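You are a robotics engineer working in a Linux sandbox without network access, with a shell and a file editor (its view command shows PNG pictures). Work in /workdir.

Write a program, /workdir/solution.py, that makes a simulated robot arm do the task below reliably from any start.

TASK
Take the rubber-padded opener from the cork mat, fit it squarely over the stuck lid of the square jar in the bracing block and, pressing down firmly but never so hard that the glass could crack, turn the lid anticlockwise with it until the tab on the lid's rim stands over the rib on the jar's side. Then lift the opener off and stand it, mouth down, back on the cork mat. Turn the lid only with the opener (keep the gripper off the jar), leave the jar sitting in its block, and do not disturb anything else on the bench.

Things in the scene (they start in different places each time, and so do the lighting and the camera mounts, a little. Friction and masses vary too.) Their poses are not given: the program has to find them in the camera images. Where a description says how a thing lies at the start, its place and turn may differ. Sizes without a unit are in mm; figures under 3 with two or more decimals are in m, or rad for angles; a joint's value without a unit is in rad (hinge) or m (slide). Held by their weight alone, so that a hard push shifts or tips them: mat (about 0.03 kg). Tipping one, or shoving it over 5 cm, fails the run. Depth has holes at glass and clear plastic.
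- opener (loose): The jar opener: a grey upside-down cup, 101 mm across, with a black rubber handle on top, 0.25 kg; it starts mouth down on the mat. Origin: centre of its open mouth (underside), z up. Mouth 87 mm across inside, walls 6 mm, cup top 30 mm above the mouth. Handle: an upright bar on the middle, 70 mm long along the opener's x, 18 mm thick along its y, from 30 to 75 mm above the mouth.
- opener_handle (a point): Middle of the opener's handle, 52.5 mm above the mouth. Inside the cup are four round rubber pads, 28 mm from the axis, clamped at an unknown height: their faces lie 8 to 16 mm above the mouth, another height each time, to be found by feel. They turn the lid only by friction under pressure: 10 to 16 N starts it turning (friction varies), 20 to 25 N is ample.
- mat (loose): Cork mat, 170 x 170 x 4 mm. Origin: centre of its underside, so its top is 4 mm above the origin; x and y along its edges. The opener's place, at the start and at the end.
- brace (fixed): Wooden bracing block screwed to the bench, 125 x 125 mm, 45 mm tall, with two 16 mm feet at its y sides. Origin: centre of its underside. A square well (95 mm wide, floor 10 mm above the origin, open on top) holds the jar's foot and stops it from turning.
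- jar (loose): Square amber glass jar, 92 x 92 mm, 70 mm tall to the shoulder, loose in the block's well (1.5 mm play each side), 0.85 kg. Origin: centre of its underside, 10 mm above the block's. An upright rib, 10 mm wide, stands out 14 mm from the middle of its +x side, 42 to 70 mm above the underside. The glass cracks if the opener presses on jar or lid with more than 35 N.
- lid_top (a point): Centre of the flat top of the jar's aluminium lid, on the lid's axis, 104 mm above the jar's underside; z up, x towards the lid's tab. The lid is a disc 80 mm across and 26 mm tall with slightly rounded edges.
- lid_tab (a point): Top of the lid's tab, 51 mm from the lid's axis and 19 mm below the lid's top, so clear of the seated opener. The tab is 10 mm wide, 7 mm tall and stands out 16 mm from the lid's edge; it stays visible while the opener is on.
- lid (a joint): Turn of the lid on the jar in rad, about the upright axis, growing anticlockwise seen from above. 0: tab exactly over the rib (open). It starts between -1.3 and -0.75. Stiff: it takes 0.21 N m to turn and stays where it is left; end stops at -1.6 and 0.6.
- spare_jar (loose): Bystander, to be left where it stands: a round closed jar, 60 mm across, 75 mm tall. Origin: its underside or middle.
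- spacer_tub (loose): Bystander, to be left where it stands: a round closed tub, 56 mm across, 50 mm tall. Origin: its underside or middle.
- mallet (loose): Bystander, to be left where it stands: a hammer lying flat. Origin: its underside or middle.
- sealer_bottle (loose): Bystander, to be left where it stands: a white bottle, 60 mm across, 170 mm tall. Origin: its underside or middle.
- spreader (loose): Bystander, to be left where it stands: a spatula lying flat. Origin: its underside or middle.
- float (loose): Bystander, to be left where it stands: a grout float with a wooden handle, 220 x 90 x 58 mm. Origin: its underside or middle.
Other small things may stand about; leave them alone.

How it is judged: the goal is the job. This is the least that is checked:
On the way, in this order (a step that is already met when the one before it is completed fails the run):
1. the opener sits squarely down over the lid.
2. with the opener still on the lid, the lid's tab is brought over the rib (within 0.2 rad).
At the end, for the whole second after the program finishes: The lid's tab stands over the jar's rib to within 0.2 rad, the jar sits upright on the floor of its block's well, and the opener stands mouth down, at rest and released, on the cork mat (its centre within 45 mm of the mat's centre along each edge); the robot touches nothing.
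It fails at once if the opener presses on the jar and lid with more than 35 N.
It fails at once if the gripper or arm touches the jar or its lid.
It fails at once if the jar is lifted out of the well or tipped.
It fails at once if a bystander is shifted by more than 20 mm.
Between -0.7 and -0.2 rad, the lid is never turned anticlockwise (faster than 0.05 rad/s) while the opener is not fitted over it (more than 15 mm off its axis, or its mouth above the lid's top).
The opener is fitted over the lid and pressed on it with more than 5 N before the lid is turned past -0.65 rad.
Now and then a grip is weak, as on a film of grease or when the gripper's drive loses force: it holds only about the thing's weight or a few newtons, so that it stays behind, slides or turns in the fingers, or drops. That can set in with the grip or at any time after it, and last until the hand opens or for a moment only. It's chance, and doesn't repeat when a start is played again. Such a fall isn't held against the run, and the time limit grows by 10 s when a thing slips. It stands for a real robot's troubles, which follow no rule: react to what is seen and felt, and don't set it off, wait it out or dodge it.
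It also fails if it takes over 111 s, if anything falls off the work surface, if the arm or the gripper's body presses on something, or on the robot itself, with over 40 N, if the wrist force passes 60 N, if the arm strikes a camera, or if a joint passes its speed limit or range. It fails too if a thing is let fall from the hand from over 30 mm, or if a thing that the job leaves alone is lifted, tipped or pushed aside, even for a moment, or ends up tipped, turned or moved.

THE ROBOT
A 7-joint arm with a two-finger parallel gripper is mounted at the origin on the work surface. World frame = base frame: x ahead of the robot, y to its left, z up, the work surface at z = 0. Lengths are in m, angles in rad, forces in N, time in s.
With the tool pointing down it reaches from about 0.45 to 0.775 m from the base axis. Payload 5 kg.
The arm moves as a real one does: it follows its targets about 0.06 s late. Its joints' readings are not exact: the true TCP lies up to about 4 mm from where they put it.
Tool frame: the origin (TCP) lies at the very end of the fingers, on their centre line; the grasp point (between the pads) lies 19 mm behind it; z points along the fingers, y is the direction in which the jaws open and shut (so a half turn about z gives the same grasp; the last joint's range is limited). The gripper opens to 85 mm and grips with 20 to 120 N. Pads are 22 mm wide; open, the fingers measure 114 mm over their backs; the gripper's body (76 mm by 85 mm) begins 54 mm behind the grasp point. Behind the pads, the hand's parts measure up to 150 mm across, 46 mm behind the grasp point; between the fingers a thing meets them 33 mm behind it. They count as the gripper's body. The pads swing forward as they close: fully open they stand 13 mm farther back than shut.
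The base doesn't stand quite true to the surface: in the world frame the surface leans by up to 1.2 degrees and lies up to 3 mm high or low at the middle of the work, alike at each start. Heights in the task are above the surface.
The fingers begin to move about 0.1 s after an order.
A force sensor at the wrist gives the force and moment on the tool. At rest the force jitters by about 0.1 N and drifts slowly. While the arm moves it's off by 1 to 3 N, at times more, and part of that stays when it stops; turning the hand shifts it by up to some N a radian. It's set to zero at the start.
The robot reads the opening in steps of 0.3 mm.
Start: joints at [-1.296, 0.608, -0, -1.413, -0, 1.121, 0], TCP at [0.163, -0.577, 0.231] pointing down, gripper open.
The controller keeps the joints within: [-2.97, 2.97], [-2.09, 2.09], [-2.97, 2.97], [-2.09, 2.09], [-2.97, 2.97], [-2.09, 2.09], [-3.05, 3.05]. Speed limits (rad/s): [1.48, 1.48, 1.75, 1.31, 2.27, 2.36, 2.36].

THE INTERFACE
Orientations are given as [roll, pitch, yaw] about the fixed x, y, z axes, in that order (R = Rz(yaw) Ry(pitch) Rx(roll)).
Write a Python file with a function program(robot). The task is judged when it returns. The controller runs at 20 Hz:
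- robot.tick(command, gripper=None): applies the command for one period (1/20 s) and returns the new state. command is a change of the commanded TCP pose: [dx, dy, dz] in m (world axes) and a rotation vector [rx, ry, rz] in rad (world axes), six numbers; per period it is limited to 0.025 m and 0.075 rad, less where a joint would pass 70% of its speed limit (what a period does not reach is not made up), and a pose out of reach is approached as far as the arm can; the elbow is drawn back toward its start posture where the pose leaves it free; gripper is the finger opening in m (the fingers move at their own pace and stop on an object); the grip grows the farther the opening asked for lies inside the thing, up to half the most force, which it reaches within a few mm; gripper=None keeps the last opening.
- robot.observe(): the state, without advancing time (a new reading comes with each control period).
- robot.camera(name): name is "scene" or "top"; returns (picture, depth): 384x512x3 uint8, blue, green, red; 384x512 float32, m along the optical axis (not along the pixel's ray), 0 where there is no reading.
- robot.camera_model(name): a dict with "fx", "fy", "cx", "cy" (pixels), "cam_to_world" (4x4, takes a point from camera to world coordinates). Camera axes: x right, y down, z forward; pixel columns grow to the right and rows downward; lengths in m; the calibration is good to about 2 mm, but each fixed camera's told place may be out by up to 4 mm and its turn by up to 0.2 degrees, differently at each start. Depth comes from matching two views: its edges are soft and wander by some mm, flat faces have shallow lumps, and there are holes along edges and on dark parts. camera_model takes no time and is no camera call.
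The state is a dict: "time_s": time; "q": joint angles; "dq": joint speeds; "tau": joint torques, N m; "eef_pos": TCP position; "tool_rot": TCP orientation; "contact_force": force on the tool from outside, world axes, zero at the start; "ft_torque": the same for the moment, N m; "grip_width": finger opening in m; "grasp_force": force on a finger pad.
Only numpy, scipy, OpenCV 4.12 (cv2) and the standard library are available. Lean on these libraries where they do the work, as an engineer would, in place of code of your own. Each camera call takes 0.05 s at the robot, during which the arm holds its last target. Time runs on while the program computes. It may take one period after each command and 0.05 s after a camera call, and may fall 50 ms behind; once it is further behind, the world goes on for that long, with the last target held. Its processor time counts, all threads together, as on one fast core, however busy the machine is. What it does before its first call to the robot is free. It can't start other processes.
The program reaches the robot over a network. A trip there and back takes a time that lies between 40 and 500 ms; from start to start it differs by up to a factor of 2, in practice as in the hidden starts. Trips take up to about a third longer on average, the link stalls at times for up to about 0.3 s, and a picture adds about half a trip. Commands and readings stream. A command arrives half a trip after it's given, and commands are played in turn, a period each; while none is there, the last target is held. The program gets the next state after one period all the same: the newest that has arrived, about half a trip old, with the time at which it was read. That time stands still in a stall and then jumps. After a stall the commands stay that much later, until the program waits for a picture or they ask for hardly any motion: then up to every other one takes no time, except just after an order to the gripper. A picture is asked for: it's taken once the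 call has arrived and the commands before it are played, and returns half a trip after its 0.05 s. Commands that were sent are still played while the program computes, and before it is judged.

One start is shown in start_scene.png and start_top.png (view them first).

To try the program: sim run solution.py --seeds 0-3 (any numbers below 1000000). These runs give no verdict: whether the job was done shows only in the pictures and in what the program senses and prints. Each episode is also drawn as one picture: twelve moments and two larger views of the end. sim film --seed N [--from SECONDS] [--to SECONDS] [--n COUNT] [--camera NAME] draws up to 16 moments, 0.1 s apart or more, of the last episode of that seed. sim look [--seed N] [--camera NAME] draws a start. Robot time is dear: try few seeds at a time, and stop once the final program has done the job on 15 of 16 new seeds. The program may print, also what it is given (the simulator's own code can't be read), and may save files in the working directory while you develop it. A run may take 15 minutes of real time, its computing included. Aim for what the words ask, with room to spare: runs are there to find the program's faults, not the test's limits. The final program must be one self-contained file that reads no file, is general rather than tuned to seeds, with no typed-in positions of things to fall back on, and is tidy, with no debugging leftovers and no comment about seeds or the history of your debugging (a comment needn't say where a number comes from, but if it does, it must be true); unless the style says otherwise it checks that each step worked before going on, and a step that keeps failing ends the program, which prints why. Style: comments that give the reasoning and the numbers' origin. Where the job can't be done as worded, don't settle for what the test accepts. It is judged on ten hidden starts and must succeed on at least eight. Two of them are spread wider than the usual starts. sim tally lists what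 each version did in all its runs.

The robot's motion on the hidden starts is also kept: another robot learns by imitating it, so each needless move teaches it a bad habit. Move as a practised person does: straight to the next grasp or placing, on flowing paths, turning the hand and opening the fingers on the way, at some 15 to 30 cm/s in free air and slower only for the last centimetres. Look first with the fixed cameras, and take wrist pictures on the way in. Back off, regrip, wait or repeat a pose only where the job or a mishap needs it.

View /workdir/start_scene.png

View /workdir/start_top.png

```bash
cd /workdir; ls -la; sim --help; sim run --help; nproc
```

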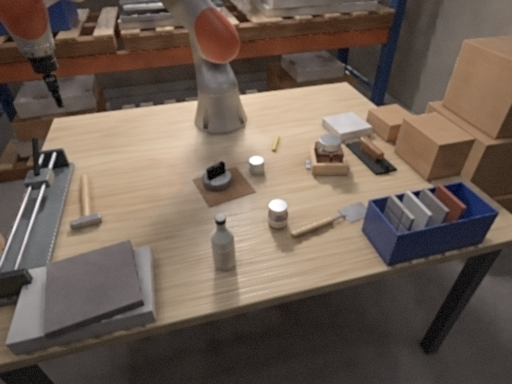

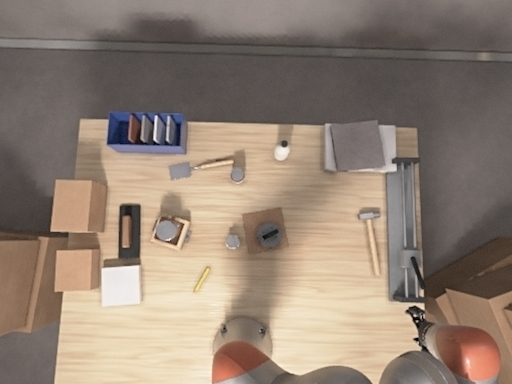

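```text
total 512
drwxr-xr-x  3 agent agent   4096 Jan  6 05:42 .
drwxr-xr-x 23 root  root    4096 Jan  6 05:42 ..
drwxr-xr-x  2 agent agent   4096 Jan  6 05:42 pics
-rw-r--r--  1 agent agent 269402 Jan  1  1970 start_scene.png
-rw-r--r--  1 agent agent 240515 Jan  1  1970 start_top.png
usage: sim [-h] {run,look,film,tally} ...

positional arguments:
  {run,look,film,tally}

options:
  -h, --help            show this help message and exit
usage: sim run [-h] [--seeds SEEDS] [--film] program

positional arguments:
  program

options:
  -h, --help     show this help message and exit
  --seeds SEEDS
  --film
4
```

```bash
cd /workdir; ls -la . pics; sim tally; mkdir -p data; cat > grab.py <<'E'
import numpy as np, pickle, time, os
def program(robot):
    d={'st':robot.observe()}
    for n in ('top','scene'):
        d[n+'_m']=robot.camera_model(n)
        d[n]=[]
        for i in range(3):
            d[n].append(robot.camera(n)); print(robot.observe()['time_s'])
    k=str(d['top_m']['cam_to_world'][0][3])[-6:]
    pickle.dump(d,open(f'/workdir/data/{k}.pkl','wb'))
    print('KEY',k,d['st'],d['top_m'],d['scene_m'])
E
sim run grab.py --seeds 0-7; ls data pics
```

```text
.:
total 512
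drwxr-xr-x  3 agent agent   4096 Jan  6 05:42 .
drwxr-xr-x 23 root  root    4096 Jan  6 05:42 ..
drwxr-xr-x  2 agent agent   4096 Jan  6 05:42 pics
-rw-r--r--  1 agent agent 269402 Jan  1  1970 start_scene.png
-rw-r--r--  1 agent agent 240515 Jan  1  1970 start_top.png

pics:
total 8
drwxr-xr-x 2 agent agent 4096 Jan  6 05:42 .
drwxr-xr-x 3 agent agent 4096 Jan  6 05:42 ..
no runs yet
seed 0: ran (2.86 s)
  peaks (forces smoothed over 0.04 s; joint_speed as a share of its limit): {'wrist_N': 0.03, 'joint_speed': 0.0}
  printed:
    0.1917
    0.4583
    0.7167
    0.975
    1.2333
    1.4917
    KEY 524779 {'time_s': 0.0, 'q': array([-1.29600104e+00,  6.07799678e-01,  1.95537985e-06, -1.41319926e+00,
            2.25587212e-08,  1.12059690e+00,  2.05965062e-06]), 'dq': array([-0.0032245 , -0.00176215, -0.00267745, -0.00034162,  0.0016066 ,
            0.00603436,  0.00056894]), 'tau': array([-4.41929042e-01, -5.76013440e+01, -6.96812758e-01,  2.40298454e+01,
           -6.64736083e-01, -3.50221449e-02,  9.63069249e-03]), 'eef_pos': array([ 0.16280801, -0.57747749,  0.23132155]), 'tool_rot': array([-3.14159152e+00,  3.19023405e-06, -1.29600150e+00]), 'contact_force': array([0., 0., 0.]), 'ft_torque': array([-0.00145145, -0.00093885, -0.00218321]), 'grasp_force': 0.0, 'grip_width': 0.085248} {'fx': 335.46299000480235, 'fy': 335.46299000480235, 'cx': 252.08185702583566, 'cy': 192.014830158383, 'cam_to_world': array([[-0.00588122, -0.98952993,  0.14420796,  0.42782936],
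           [-0.99989606,  0.00771763,  0.01217838, -0.03694707],
           [-0.01316382, -0.14412135, -0.98947246,  1.41778517],
           [ 0.        ,  0.        ,  0.        ,  1.        ]])} {'fx': 346.90277758894007, 'fy': 346.90277758894007, 'cx': 252.73279977820297, 'cy': 188.77821262129194, 'cam_to_world': array([[ 0.25765849,  0.60701734, -0.75175931,  1.42372535],
           [ 0.96604435, -0.14633923,  0.21293928, -0.23604621],
           [ 0.01924596, -0.78109845, -0.62411122,  0.76327329],
           [ 0.        ,  0.        ,  0.        ,  1.        ]])}
seed 1: ran (3.5 s)
  peaks (forces smoothed over 0.04 s; joint_speed as a share of its limit): {'wrist_N': 0.03, 'joint_speed': 0.0}
  printed:
    0.2667
    0.625
    0.9917
    1.35
    1.725
    2.1
    KEY 078755 {'time_s': 0.0, 'q': array([-1.29599978e+00,  6.07800832e-01,  1.99590293e-07, -1.41320052e+00,
            3.78211192e-07,  1.12060023e+00, -4.28857926e-07]), 'dq': array([-0.00273761, -0.00052562,  0.003675  ,  0.00253881,  0.00202455,
            0.00350701,  0.00152285]), 'tau': array([-4.40523320e-01, -5.75908841e+01, -6.91784299e-01,  2.40422968e+01,
           -6.55418529e-01, -3.10048072e-02,  9.46691845e-03]), 'eef_pos': array([ 0.1628074 , -0.57747585,  0.23132041]), 'tool_rot': array([-3.14159220e+00,  8.92737439e-06, -1.29599935e+00]), 'contact_force': array([0., 0., 0.]), 'ft_torque': array([ 0.00215441, -0.0049292 ,  0.00145835]), 'grasp_force': 0.0, 'grip_width': 0.085248} {'fx': 335.46299000480235, 'fy': 335.46299000480235, 'cx': 252.08185702583566, 'cy': 192.014830158383, 'cam_to_world': array([[-0.02001104, -0.9882611 ,  0.15145809,  0.41271407],
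           [-0.99964231,  0.02246536,  0.01451069, -0.02746089],
           [-0.01774291, -0.15111354, -0.98835717,  1.44051851],
           [ 0.        ,  0.        ,  0.        ,  1.        ]])} {'fx': 346.90277758894007, 'fy': 346.90277758894007, 'cx': 252.73279977820297, 'cy': 188.77821262129194, 'cam_to_world': array([[ 0.28844974,  0.5799675 , -0.76186249,  1.42578718],
           [ 0.95723033, -0.15596115,  0.24369286, -0.25750941],
           [ 0.02251299, -0.79957103, -0.60014943,  0.72650404],
           [ 0.        ,  0.        ,  0.        ,  1.        ]])}
seed 2: ran (2.98 s)
  peaks (forces smoothed over 0.04 s; joint_speed as a share of its limit): {'wrist_N': 0.03, 'joint_speed': 0.0}
  printed:
    0.2083
    0.4833
    0.7667
    1.05
    1.325
    1.6
    KEY 006325 {'time_s': 0.0, 'q': array([-1.29599808e+00,  6.07800875e-01,  1.00932916e-06, -1.41319938e+00,
           -9.91552304e-07,  1.12060124e+00,  4.10191277e-07]), 'dq': array([ 0.00218067,  0.00080285,  0.00207543, -0.002769  ,  0.00161352,
            0.0018081 ,  0.00049362]), 'tau': array([-4.42117743e-01, -5.76004851e+01, -7.07417459e-01,  2.40297313e+01,
           -6.61870479e-01, -3.43122458e-02, -1.68335214e-03]), 'eef_pos': array([ 0.16280853, -0.57747577,  0.23132079]), 'tool_rot': array([ 3.14159234e+00,  8.84473098e-06, -1.29599723e+00]), 'contact_force': array([0., 0., 0.]), 'ft_torque': array([ 0.00054258,  0.00283068, -0.0015417 ]), 'grasp_force': 0.0, 'grip_width': 0.085248} {'fx': 335.46299000480235, 'fy': 335.46299000480235, 'cx': 252.08185702583566, 'cy': 192.014830158383, 'cam_to_world': array([[ 0.01475311, -0.98896138,  0.14743724,  0.42237842],
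           [-0.99984832, -0.01595622, -0.00698069, -0.00959619],
           [ 0.00925617, -0.14731189, -0.98904678,  1.44388997],
           [ 0.        ,  0.        ,  0.        ,  1.        ]])} {'fx': 346.90277758894007, 'fy': 346.90277758894007, 'cx': 252.73279977820297, 'cy': 188.77821262129194, 'cam_to_world': array([[ 0.25184645,  0.59881402, -0.76025991,  1.44371901],
           [ 0.96775827, -0.1592059 ,  0.19518557, -0.2313229 ],
           [-0.00415801, -0.78490461, -0.61960267,  0.75116605],
           [ 0.        ,  0.        ,  0.        ,  1.        ]])}
seed 3: ran (3.11 s)
  peaks (forces smoothed over 0.04 s; joint_speed as a share of its limit): {'wrist_N': 0.03, 'joint_speed': 0.0}
  printed:
    0.2167
    0.5167
    0.825
    1.125
    1.425
    1.725
    KEY 654219 {'time_s': 0.0, 'q': array([-1.29599930e+00,  6.07800649e-01, -2.48154109e-07, -1.41319952e+00,
            2.07269372e-06,  1.12059957e+00,  8.07190292e-07]), 'dq': array([ 4.42663892e-04,  1.45998351e-03, -5.77013167e-04, -1.99376364e-03,
            4.00961435e-07, -1.04624269e-03,  5.94164359e-05]), 'tau': array([-4.31498210e-01, -5.75960184e+01, -7.01956456e-01,  2.40201788e+01,
           -6.62142418e-01, -2.82410525e-02,  1.16499461e-02]), 'eef_pos': array([ 0.16280806, -0.57747638,  0.23132088]), 'tool_rot': array([-3.14159093e+00,  7.08783745e-06, -1.29600122e+00]), 'contact_force': array([0., 0., 0.]), 'ft_torque': array([-0.00143386, -0.00199332, -0.00304813]), 'grasp_force': 0.0, 'grip_width': 0.085248} {'fx': 335.46299000480235, 'fy': 335.46299000480235, 'cx': 252.08185702583566, 'cy': 192.014830158383, 'cam_to_world': array([[ 0.02325019, -0.99225332,  0.12203599,  0.43563636],
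           [-0.99950701, -0.02049497,  0.02378418, -0.02653696],
           [-0.02109881, -0.12252881, -0.99224066,  1.44502333],
           [ 0.        ,  0.        ,  0.        ,  1.        ]])} {'fx': 346.90277758894007, 'fy': 346.90277758894007, 'cx': 252.73279977820297, 'cy': 188.77821262129194, 'cam_to_world': array([[ 0.2601307 ,  0.6000825 , -0.75646084,  1.44228838],
           [ 0.96552569, -0.15386875,  0.20996319, -0.24723009],
           [ 0.00959955, -0.78500025, -0.61942106,  0.75205873],
           [ 0.        ,  0.        ,  0.        ,  1.        ]])}
seed 4: ran (3.56 s)
  peaks (forces smoothed over 0.04 s; joint_speed as a share of its limit): {'wrist_N': 0.03, 'joint_speed': 0.0}
  printed:
    0.2667
    0.6417
    1.0167
    1.3833
    1.7833
    2.15
    KEY 134436 {'time_s': 0.0, 'q': array([-1.29599948e+00,  6.07800885e-01,  6.53808592e-07, -1.41319851e+00,
            6.40838364e-07,  1.12059948e+00, -1.92491431e-06]), 'dq': array([-8.57586818e-04, -1.86177229e-03, -1.44852399e-03,  4.43642819e-04,
            1.27740209e-03,  3.12689097e-04,  5.07835106e-05]), 'tau': array([-4.38364023e-01, -5.76089504e+01, -7.05778846e-01,  2.40316495e+01,
           -6.66900760e-01, -2.05419893e-02, -4.21726362e-03]), 'eef_pos': array([ 0.16280821, -0.57747684,  0.2313211 ]), 'tool_rot': array([-3.14159170e+00,  6.22894136e-06, -1.29599730e+00]), 'contact_force': array([0., 0., 0.]), 'ft_torque': array([ 0.00566165, -0.00406643,  0.00607996]), 'grasp_force': 0.0, 'grip_width': 0.085248} {'fx': 335.46299000480235, 'fy': 335.46299000480235, 'cx': 252.08185702583566, 'cy': 192.014830158383, 'cam_to_world': array([[ 0.01330857, -0.98807922,  0.15336992,  0.41334478],
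           [-0.99957669, -0.0091781 ,  0.02760806, -0.04033433],
           [-0.02587131, -0.15367242, -0.98778311,  1.44459626],
           [ 0.        ,  0.        ,  0.        ,  1.        ]])} {'fx': 346.90277758894007, 'fy': 346.90277758894007, 'cx': 252.73279977820297, 'cy': 188.77821262129194, 'cam_to_world': array([[ 0.25991558,  0.58118923, -0.77114394,  1.44008032],
           [ 0.96560542, -0.15058043,  0.21197101, -0.22151342],
           [ 0.00707608, -0.79971534, -0.60033766,  0.7503542 ],
           [ 0.        ,  0.        ,  0.        ,  1.        ]])}
seed 5: ran (3.13 s)
  peaks (forces smoothed over 0.04 s; joint_speed as a share of its limit): {'wrist_N': 0.03, 'joint_speed': 0.0}
  printed:
    0.2083
    0.525
    0.8333
    1.1333
    1.4417
    1.75
    KEY 048054 {'time_s': 0.0, 'q': array([-1.29599921e+00,  6.07799550e-01,  3.26440984e-07, -1.41320144e+00,
            8.80005750e-07,  1.12059790e+00, -2.30623780e-06]), 'dq': array([-0.00152803, -0.00333465,  0.00109256, -0.00039352,  0.00146804,
           -0.00321973, -0.00187967]), 'tau': array([-4.34001222e-01, -5.76114909e+01, -6.96192174e-01,  2.40153641e+01,
           -6.68788275e-01, -3.69099470e-02,  1.38992229e-02]), 'eef_pos': array([ 0.16280804, -0.57747611,  0.23132085]), 'tool_rot': array([-3.14159167e+00,  6.24148231e-06, -1.29599702e+00]), 'contact_force': array([0., 0., 0.]), 'ft_torque': array([-0.00047847,  0.00128072,  0.00205301]), 'grasp_force': 0.0, 'grip_width': 0.085248} {'fx': 335.46299000480235, 'fy': 335.46299000480235, 'cx': 252.08185702583566, 'cy': 192.014830158383, 'cam_to_world': array([[-1.48001193e-02, -9.90037226e-01,  1.40025884e-01,
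             4.21660076e-01],
           [-9.99890295e-01,  1.47375766e-02, -1.48362719e-03,
            -1.48402588e-02],
           [-5.94796035e-04, -1.40032480e-01, -9.90146732e-01,
             1.43208274e+00],
           [ 0.00000000e+00,  0.00000000e+00,  0.00000000e+00,
             1.00000000e+00]])} {'fx': 346.90277758894007, 'fy': 346.90277758894007, 'cx': 252.73279977820297, 'cy': 188.77821262129194, 'cam_to_world': array([[ 0.25865616,  0.60035801, -0.75674781,  1.42915146],
           [ 0.96543244, -0.13454882,  0.2232416 , -0.24931987],
           [ 0.03220536, -0.7883317 , -0.61440699,  0.74980347],
           [ 0.        ,  0.        ,  0.        ,  1.        ]])}
seed 6: ran (3.57 s)
  peaks (forces smoothed over 0.04 s; joint_speed as a share of its limit): {'wrist_N': 0.03, 'joint_speed': 0.0}
  printed:
    0.2667
    0.65
    1.025
    1.4083
    1.7833
    2.15
    KEY 042654 {'time_s': 0.0, 'q': array([-1.29600115e+00,  6.07799343e-01,  2.80966585e-07, -1.41320006e+00,
           -1.40995736e-06,  1.12060103e+00, -1.27905168e-07]), 'dq': array([ 0.00032459, -0.00212243, -0.00098245,  0.00068992,  0.00067808,
            0.00010927,  0.0003661 ]), 'tau': array([-4.29493513e-01, -5.75914261e+01, -6.96366364e-01,  2.40317218e+01,
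           -6.73410242e-01, -2.89506362e-02,  2.16401441e-03]), 'eef_pos': array([ 0.16280624, -0.57747635,  0.23132147]), 'tool_rot': array([ 3.14159154e+00,  7.77877374e-06, -1.29600018e+00]), 'contact_force': array([0., 0., 0.]), 'ft_torque': array([0.00249081, 0.00090643, 0.00115525]), 'grasp_force': 0.0, 'grip_width': 0.085248} {'fx': 335.46299000480235, 'fy': 335.46299000480235, 'cx': 252.08185702583566, 'cy': 192.014830158383, 'cam_to_world': array([[ 0.01190596, -0.99145861,  0.12987712,  0.44970802],
           [-0.99985545, -0.01022756,  0.01358234, -0.04134952],
           [-0.012138  , -0.13002006, -0.99143706,  1.43277629],
           [ 0.        ,  0.        ,  0.        ,  1.        ]])} {'fx': 346.90277758894007, 'fy': 346.90277758894007, 'cx': 252.73279977820297, 'cy': 188.77821262129194, 'cam_to_world': array([[ 0.27622612,  0.59676882, -0.75336984,  1.42494347],
           [ 0.96093461, -0.15727214,  0.2277502 , -0.24342359],
           [ 0.01743013, -0.7868497 , -0.61689848,  0.75599452],
           [ 0.        ,  0.        ,  0.        ,  1.        ]])}
seed 7: ran (3.52 s)
  peaks (forces smoothed over 0.04 s; joint_speed as a share of its limit): {'wrist_N': 0.03, 'joint_speed': 0.0}
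  printed:
    0.2667
    0.6417
    1.0083
    1.375
    1.75
    2.1167
    KEY 582979 {'time_s': 0.0, 'q': array([-1.29600069e+00,  6.07800928e-01,  1.27115182e-08, -1.41320193e+00,
            6.50987594e-07,  1.12059831e+00, -1.94083169e-07]), 'dq': array([ 2.55815471e-04, -9.09285890e-05,  2.81244901e-03, -2.24983224e-03,
            1.22735648e-03,  2.28226760e-03, -1.19607253e-03]), 'tau': array([-4.20466348e-01, -5.76077381e+01, -7.13762806e-01,  2.40414014e+01,
           -6.67669831e-01, -4.62676124e-02,  1.03994736e-02]), 'eef_pos': array([ 0.16280682, -0.57747591,  0.23131984]), 'tool_rot': array([-3.14159206e+00,  8.51059405e-06, -1.29600077e+00]), 'contact_force': array([0., 0., 0.]), 'ft_torque': array([-0.00304046,  0.00203615,  0.00551606]), 'grasp_force': 0.0, 'grip_width': 0.085248} {'fx': 335.46299000480235, 'fy': 335.46299000480235, 'cx': 252.08185702583566, 'cy': 192.014830158383, 'cam_to_world': array([[ 0.02876792, -0.98772615,  0.15352348,  0.41007364],
           [-0.99928575, -0.02465317,  0.02863925, -0.03558901],
           [-0.0245029 , -0.15423772, -0.98772989,  1.4238867 ],
           [ 0.        ,  0.        ,  0.        ,  1.        ]])} {'fx': 346.90277758894007, 'fy': 346.90277758894007, 'cx': 252.73279977820297, 'cy': 188.77821262129194, 'cam_to_world': array([[ 0.28580988,  0.58163721, -0.76158445,  1.41864795],
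           [ 0.95825809, -0.179571  ,  0.22247625, -0.25432482],
           [-0.00735802, -0.79338037, -0.60868173,  0.72520587],
           [ 0.        ,  0.        ,  0.        ,  1.        ]])}
8 run
data:
006325.pkl
042654.pkl
048054.pkl
078755.pkl
134436.pkl
524779.pkl
582979.pkl
654219.pkl

pics:
```

```bash
cd /workdir; i=0; for k in 524779 078755 006325 654219 134436 048054 042654 582979; do mv data/$k.pkl data/s$i.pkl; i=$((i+1)); done
cat > v.py <<'E'
import pickle,numpy as np,cv2
D=[pickle.load(open(f'data/s{i}.pkl','rb')) for i in range(8)]
t=[cv2.resize(d['top'][0][0][100:340,60:440],None,fx=1.3,fy=1.3,interpolation=cv2.INTER_CUBIC) for d in D]
s=[cv2.resize(d['scene'][0][0][60:300,60:440],None,fx=1.3,fy=1.3,interpolation=cv2.INTER_CUBIC) for d in D]
cv2.imwrite('a.png',np.vstack([np.hstack(t[:4]),np.hstack(s[:4]),np.hstack(t[4:]),np.hstack(s[4:])]))
E
python3 v.py
```

View /workdir/a.png

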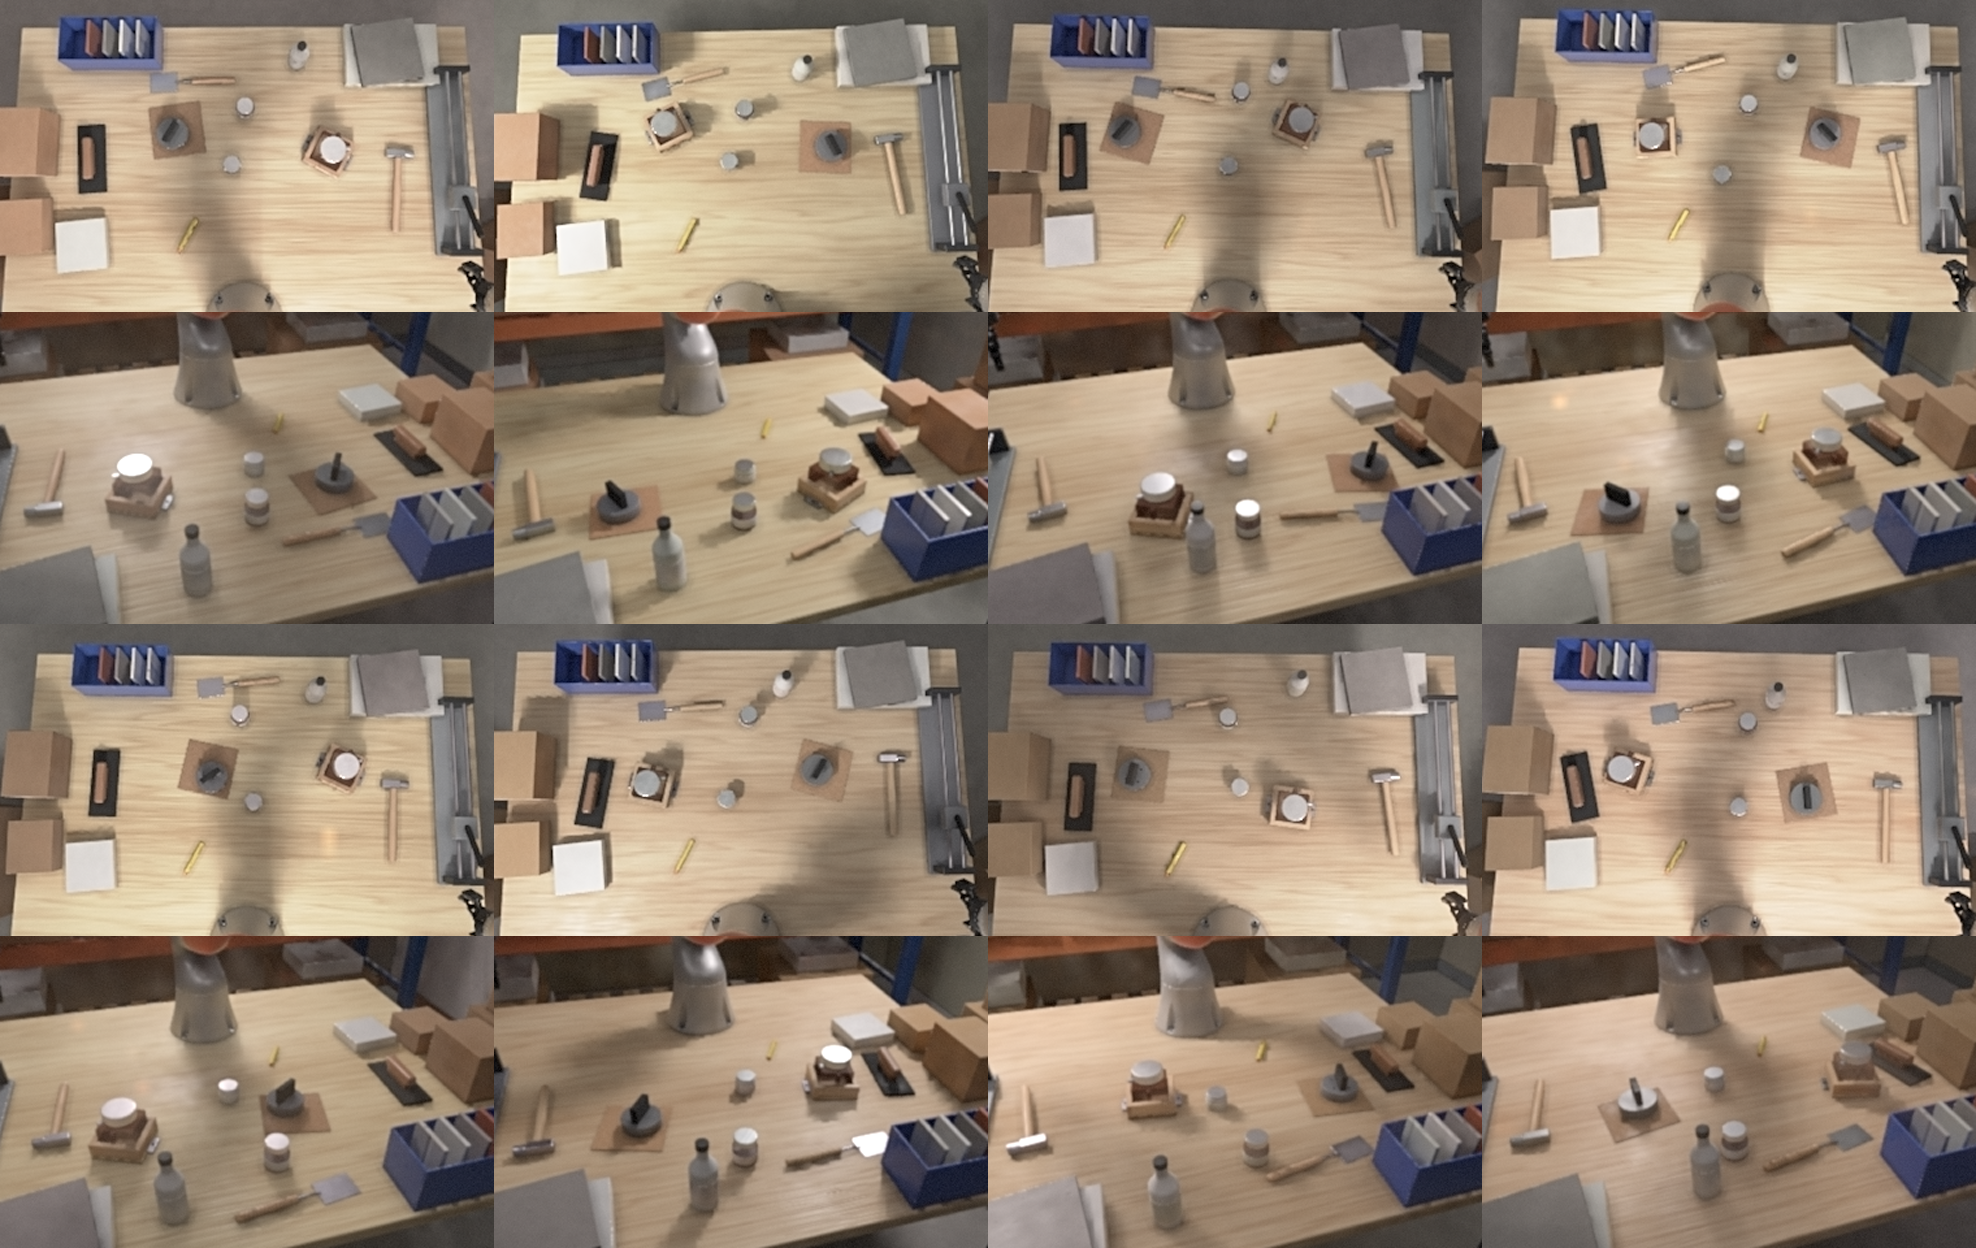

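```bash
cd /workdir; cat > v.py <<'E'
import pickle,numpy as np,cv2
from scipy import ndimage as ni
D=[pickle.load(open(f'data/s{i}.pkl','rb')) for i in range(8)]
def cloud(dep,m):
    v,u=np.mgrid[:384,:512]
    P=np.stack([(u-m['cx'])/m['fx']*dep,(v-m['cy'])/m['fy']*dep,dep],-1)
    T=m['cam_to_world'];return P@T[:3,:3].T+T[:3,3]
def proj(P,m):
    T=m['cam_to_world'];c=(P-T[:3,3])@T[:3,:3]
    return np.stack([c[...,0]/c[...,2]*m['fx']+m['cx'],c[...,1]/c[...,2]*m['fy']+m['cy']],-1)
J=[(333,150),(664-494,124),(1300-988,119),(1651-1482,135),(346,766-624),(647-494,783-624),(1295-988,807-624),(1621-1482,768-624)]
O=[(172,131),(831-494,145),(1121-988,131),(1825-1482,134),(211,775-624),(819-494,767-624),(1135-988,773-624),(1805-1482,795-624)]
for nm,L in(('a',J),('b',O)):
  rows=[]
  for d,j in zip(D,L):
    u,v=int(j[0]/1.3+60),int(j[1]/1.3+100)
    P=cloud(d['top'][0][1],d['top_m']); ok=d['top'][0][1][v-6:v+7,u-6:u+7]>0
    p=np.median(P[v-6:v+7,u-6:u+7][ok],0);print(p)
    r=[]
    for n in('top','scene'):
        u,v=proj(p-[0,0,.02],d[n+'_m']).astype(int)
        im=np.mean([x[0] for x in d[n]],0).astype(np.uint8);dep=d[n][0][1]
        z=cloud(dep,d[n+'_m'])[...,2]
        c=cv2.applyColorMap(np.clip((z+.01)/.14*255,0,255).astype(np.uint8),cv2.COLORMAP_TURBO);c[dep==0]=0
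        r+=[cv2.resize(im[v-28:v+28,u-28:u+28],(245,245),interpolation=cv2.INTER_CUBIC),cv2.resize(c[v-28:v+28,u-28:u+28],(245,245),interpolation=cv2.INTER_NEAREST)]
    rows.append(np.hstack(r))
  cv2.imwrite(nm+'.png',np.hstack([np.vstack(rows[:4]),np.vstack(rows[4:])]))
d=D[0]
for n in('top','scene'):
    a,b=d[n][0],d[n][1];ok=(a[1]>0)&(b[1]>0)
    print(np.std((a[1]-b[1])[200:280,200:350][ok[200:280,200:350]]),np.std(a[0].astype(float)-b[0]))
E
python3 v.py
```

View /workdir/a.png

View /workdir/b.png

```text
[ 0.52614517 -0.26943269  0.10833876]
[0.60954362 0.2404545  0.11527285]
[ 0.62738545 -0.21126499  0.11576239]
[0.5499469  0.25212401 0.11705777]
[ 0.55531931 -0.29831569  0.1079262 ]
[0.49345635 0.27835421 0.1179098 ]
[ 0.43617929 -0.19630477  0.11277634]
[0.53266691 0.33821106 0.12102767]
[0.59440676 0.22406334 0.05750298]
[ 0.54101823 -0.28316072  0.04148303]
[0.58716929 0.35044908 0.06721192]
[ 0.56825579 -0.28848582  0.04047733]
[0.52686991 0.12241677 0.04687592]
[ 0.53921187 -0.25457861  0.04230749]
[0.53477361 0.30017042 0.05297589]
[ 0.46959468 -0.22617851  0.04005675]
0.0044756397 2.0060922449907252
0.0034091575 2.7239516623868076
```

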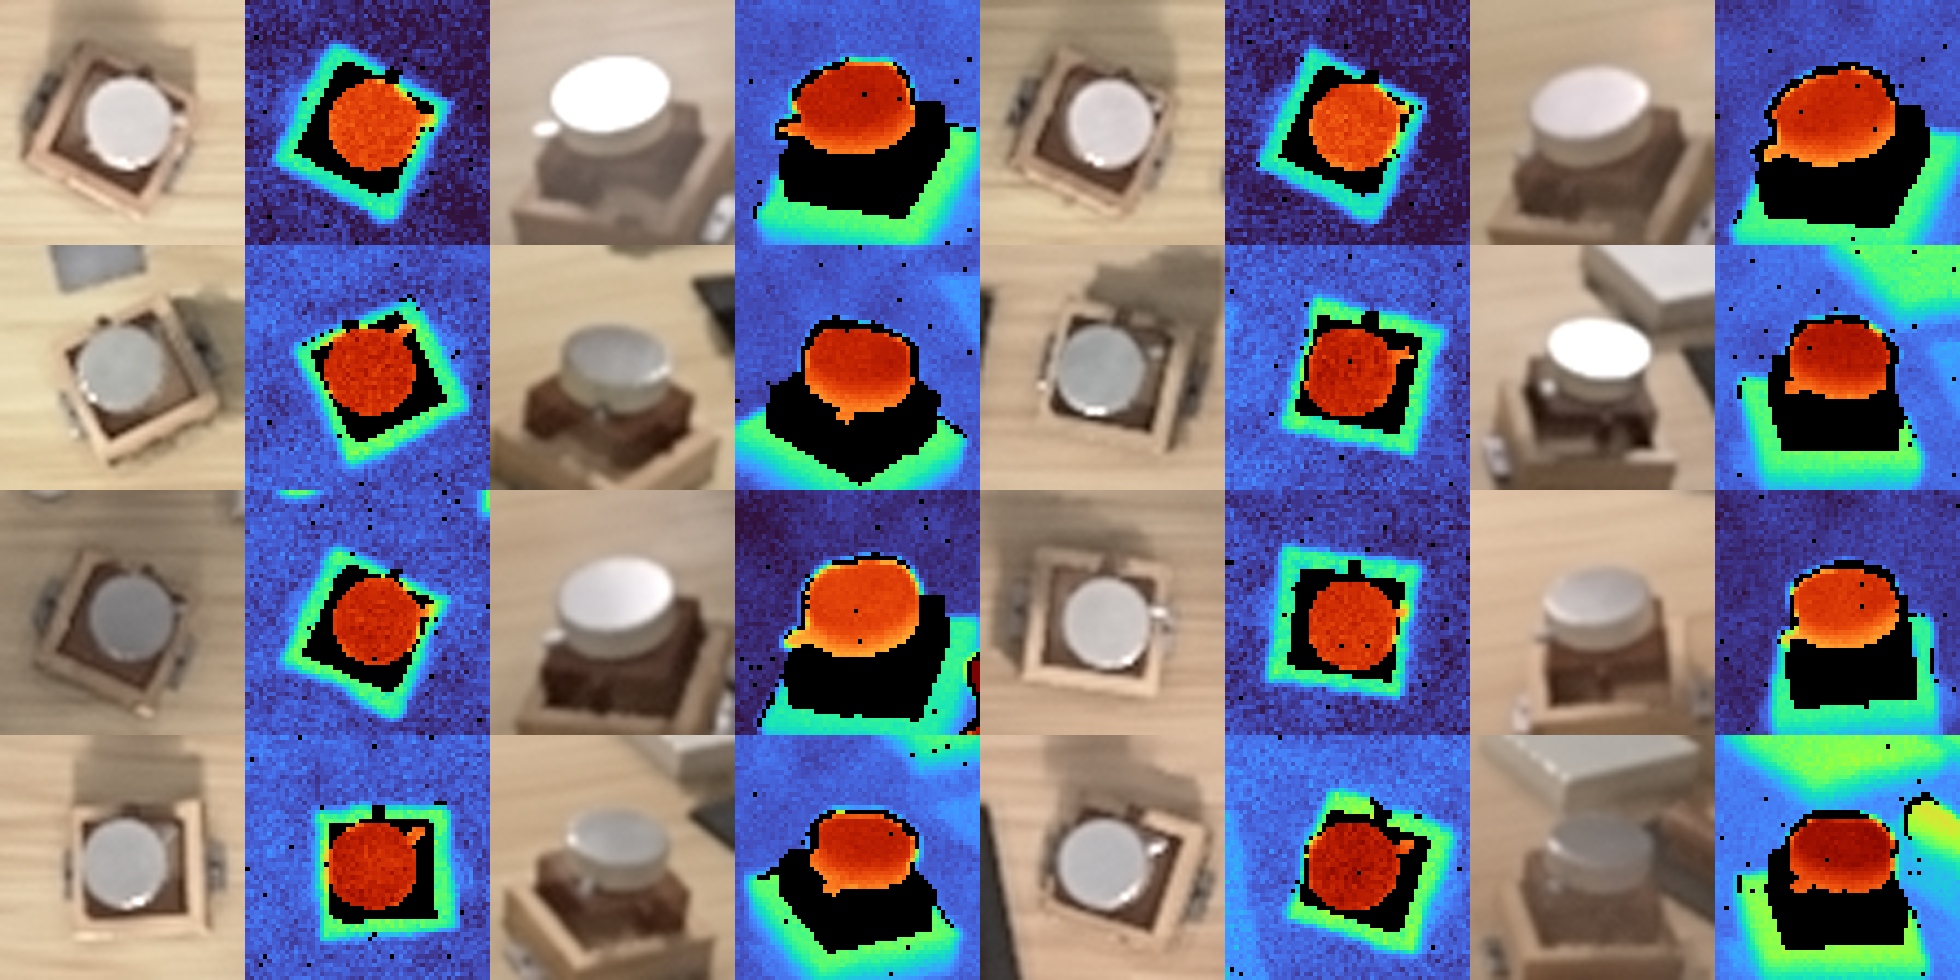

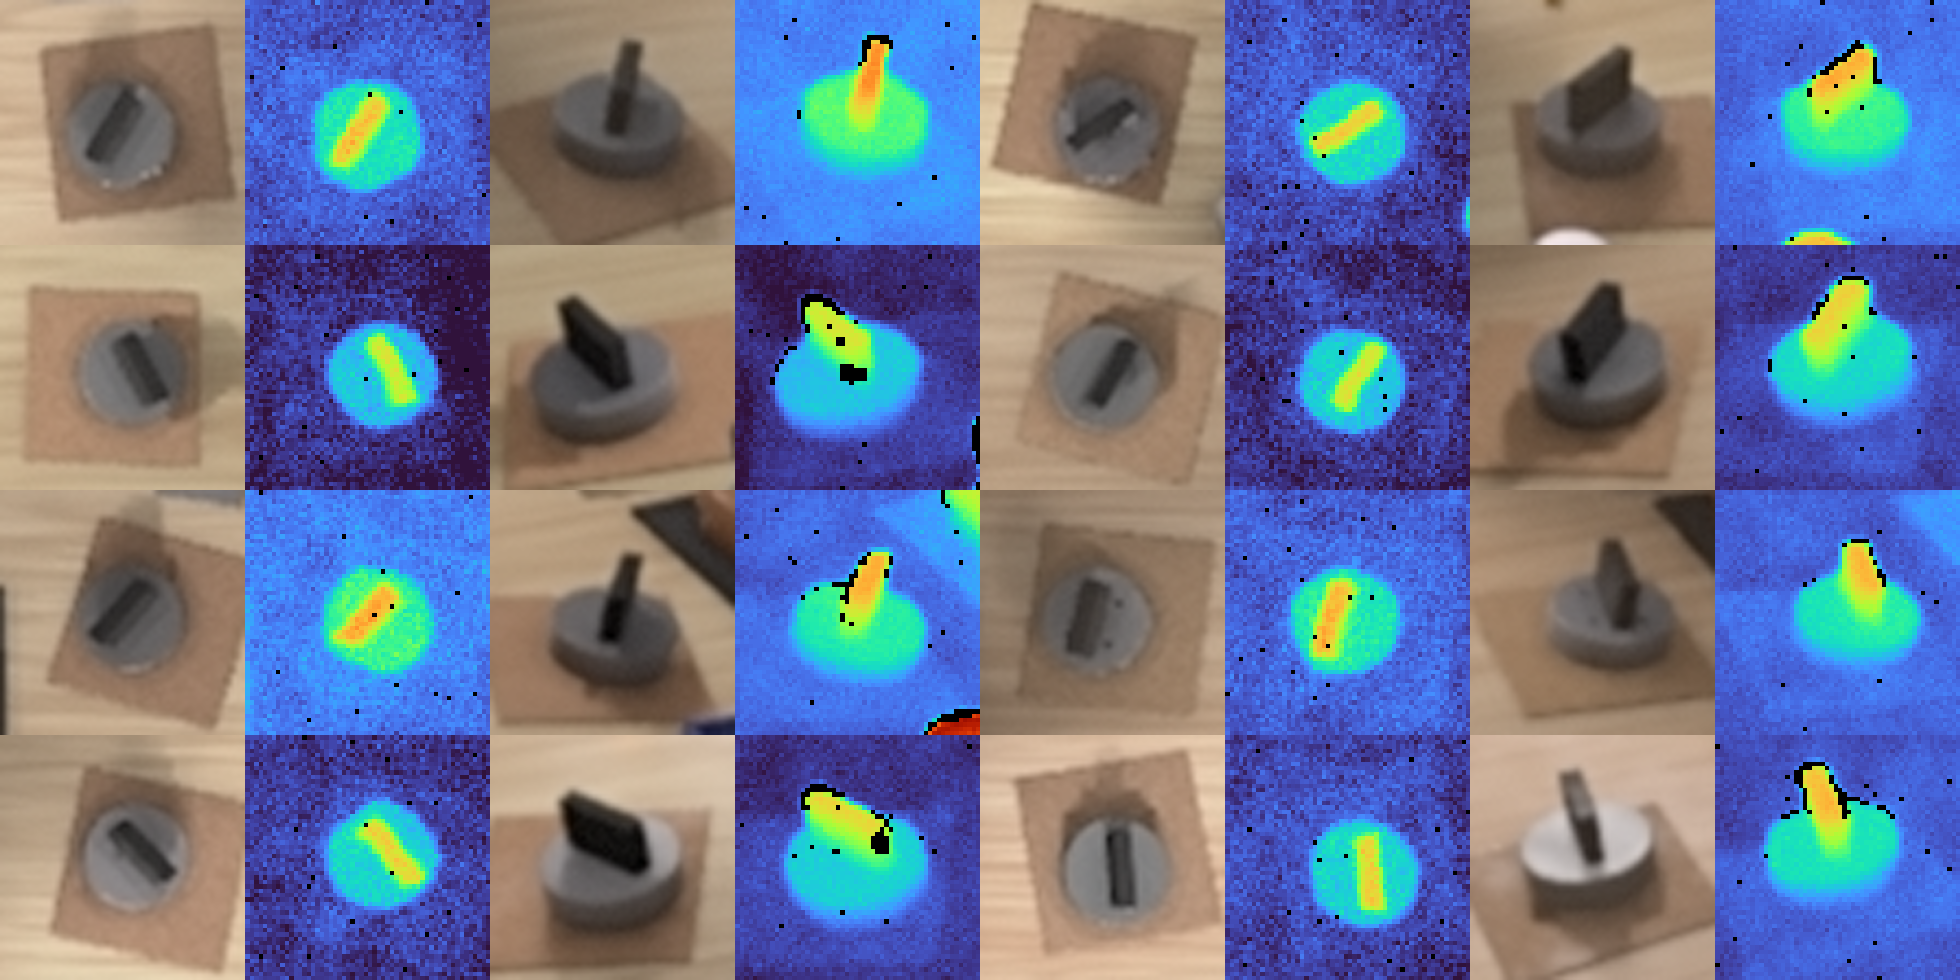

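```bash
cd /workdir; cat > v2.py <<'E'
import pickle,numpy as np,cv2
from scipy import ndimage as ni
D=[pickle.load(open(f'data/s{i}.pkl','rb')) for i in range(8)]
def cloud(dep,m):
    v,u=np.mgrid[:384,:512]
    P=np.stack([(u-m['cx'])/m['fx']*dep,(v-m['cy'])/m['fy']*dep,dep],-1)
    T=m['cam_to_world'];return P@T[:3,:3].T+T[:3,3]
rows=[]
for i,d in enumerate(D):
    r=[]
    for n in('top','scene'):
      for k in (0,1):
        P=cloud(d[n][k][1],d[n+'_m']);A=np.dstack([P[...,0]-.55,P[...,1],np.ones((384,512))])
        ok0=(d[n][k][1]>0)&(abs(P[...,0]-.55)<.3)&(abs(P[...,1])<.5);c=np.zeros(3)
        for t in(.025,.012,.008,.008):
            ok=ok0&(abs(P[...,2]-A@c)<t);c=np.linalg.lstsq(A[ok],P[...,2][ok],rcond=None)[0]
        h=P[...,2]-A@c;w=(abs(h)<.012)*1.;hs=ni.gaussian_filter(h*w,2)/(ni.gaussian_filter(w,2)+1e-9)
        if k==0:print(i,n,(c*1000).round(1),(h[ok].std()*1000).round(2),(hs[ok].std()*1000).round(2))
        im=cv2.applyColorMap(np.clip((hs+.004)/.008*255,0,255).astype(np.uint8),cv2.COLORMAP_TURBO);im[w==0]=0;r.append(im)
    if i<3:rows.append(np.hstack(r))
cv2.imwrite('a.png',np.vstack(rows))
E
python3 v2.py
```

View /workdir/a.png

```text
0 top [ 4.3 16.6 -1.2] 3.31 1.64
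0 scene [ 0.4 18.6  9.8] 2.22 1.46
1 top [ 2.6 18.7 -2. ] 3.37 1.74
1 scene [ 4.5 16.9 -1. ] 2.24 1.55
2 top [ 6.8 15.5  5.7] 3.3 1.58
2 scene [ 3.4 19.5  0.3] 2.23 1.45
3 top [ 3.9 13.   1.1] 3.32 1.6
3 scene [ 4.2 13.6  1.4] 2.28 1.57
4 top [ 3.9 14.9 -1.6] 3.33 1.59
4 scene [ 1.9 16.8  6.8] 2.3 1.6
5 top [ 3.1 15.2 -0.6] 3.33 1.66
5 scene [ 0.4 14.5  2.4] 2.25 1.52
6 top [ 3.7 12.   1.2] 3.29 1.57
6 scene [ 4.9 15.4  1.7] 2.2 1.44
7 top [ 6.  13.8  2.6] 3.29 1.65
7 scene [ 0.1 15.3  6.6] 2.2 1.52
```

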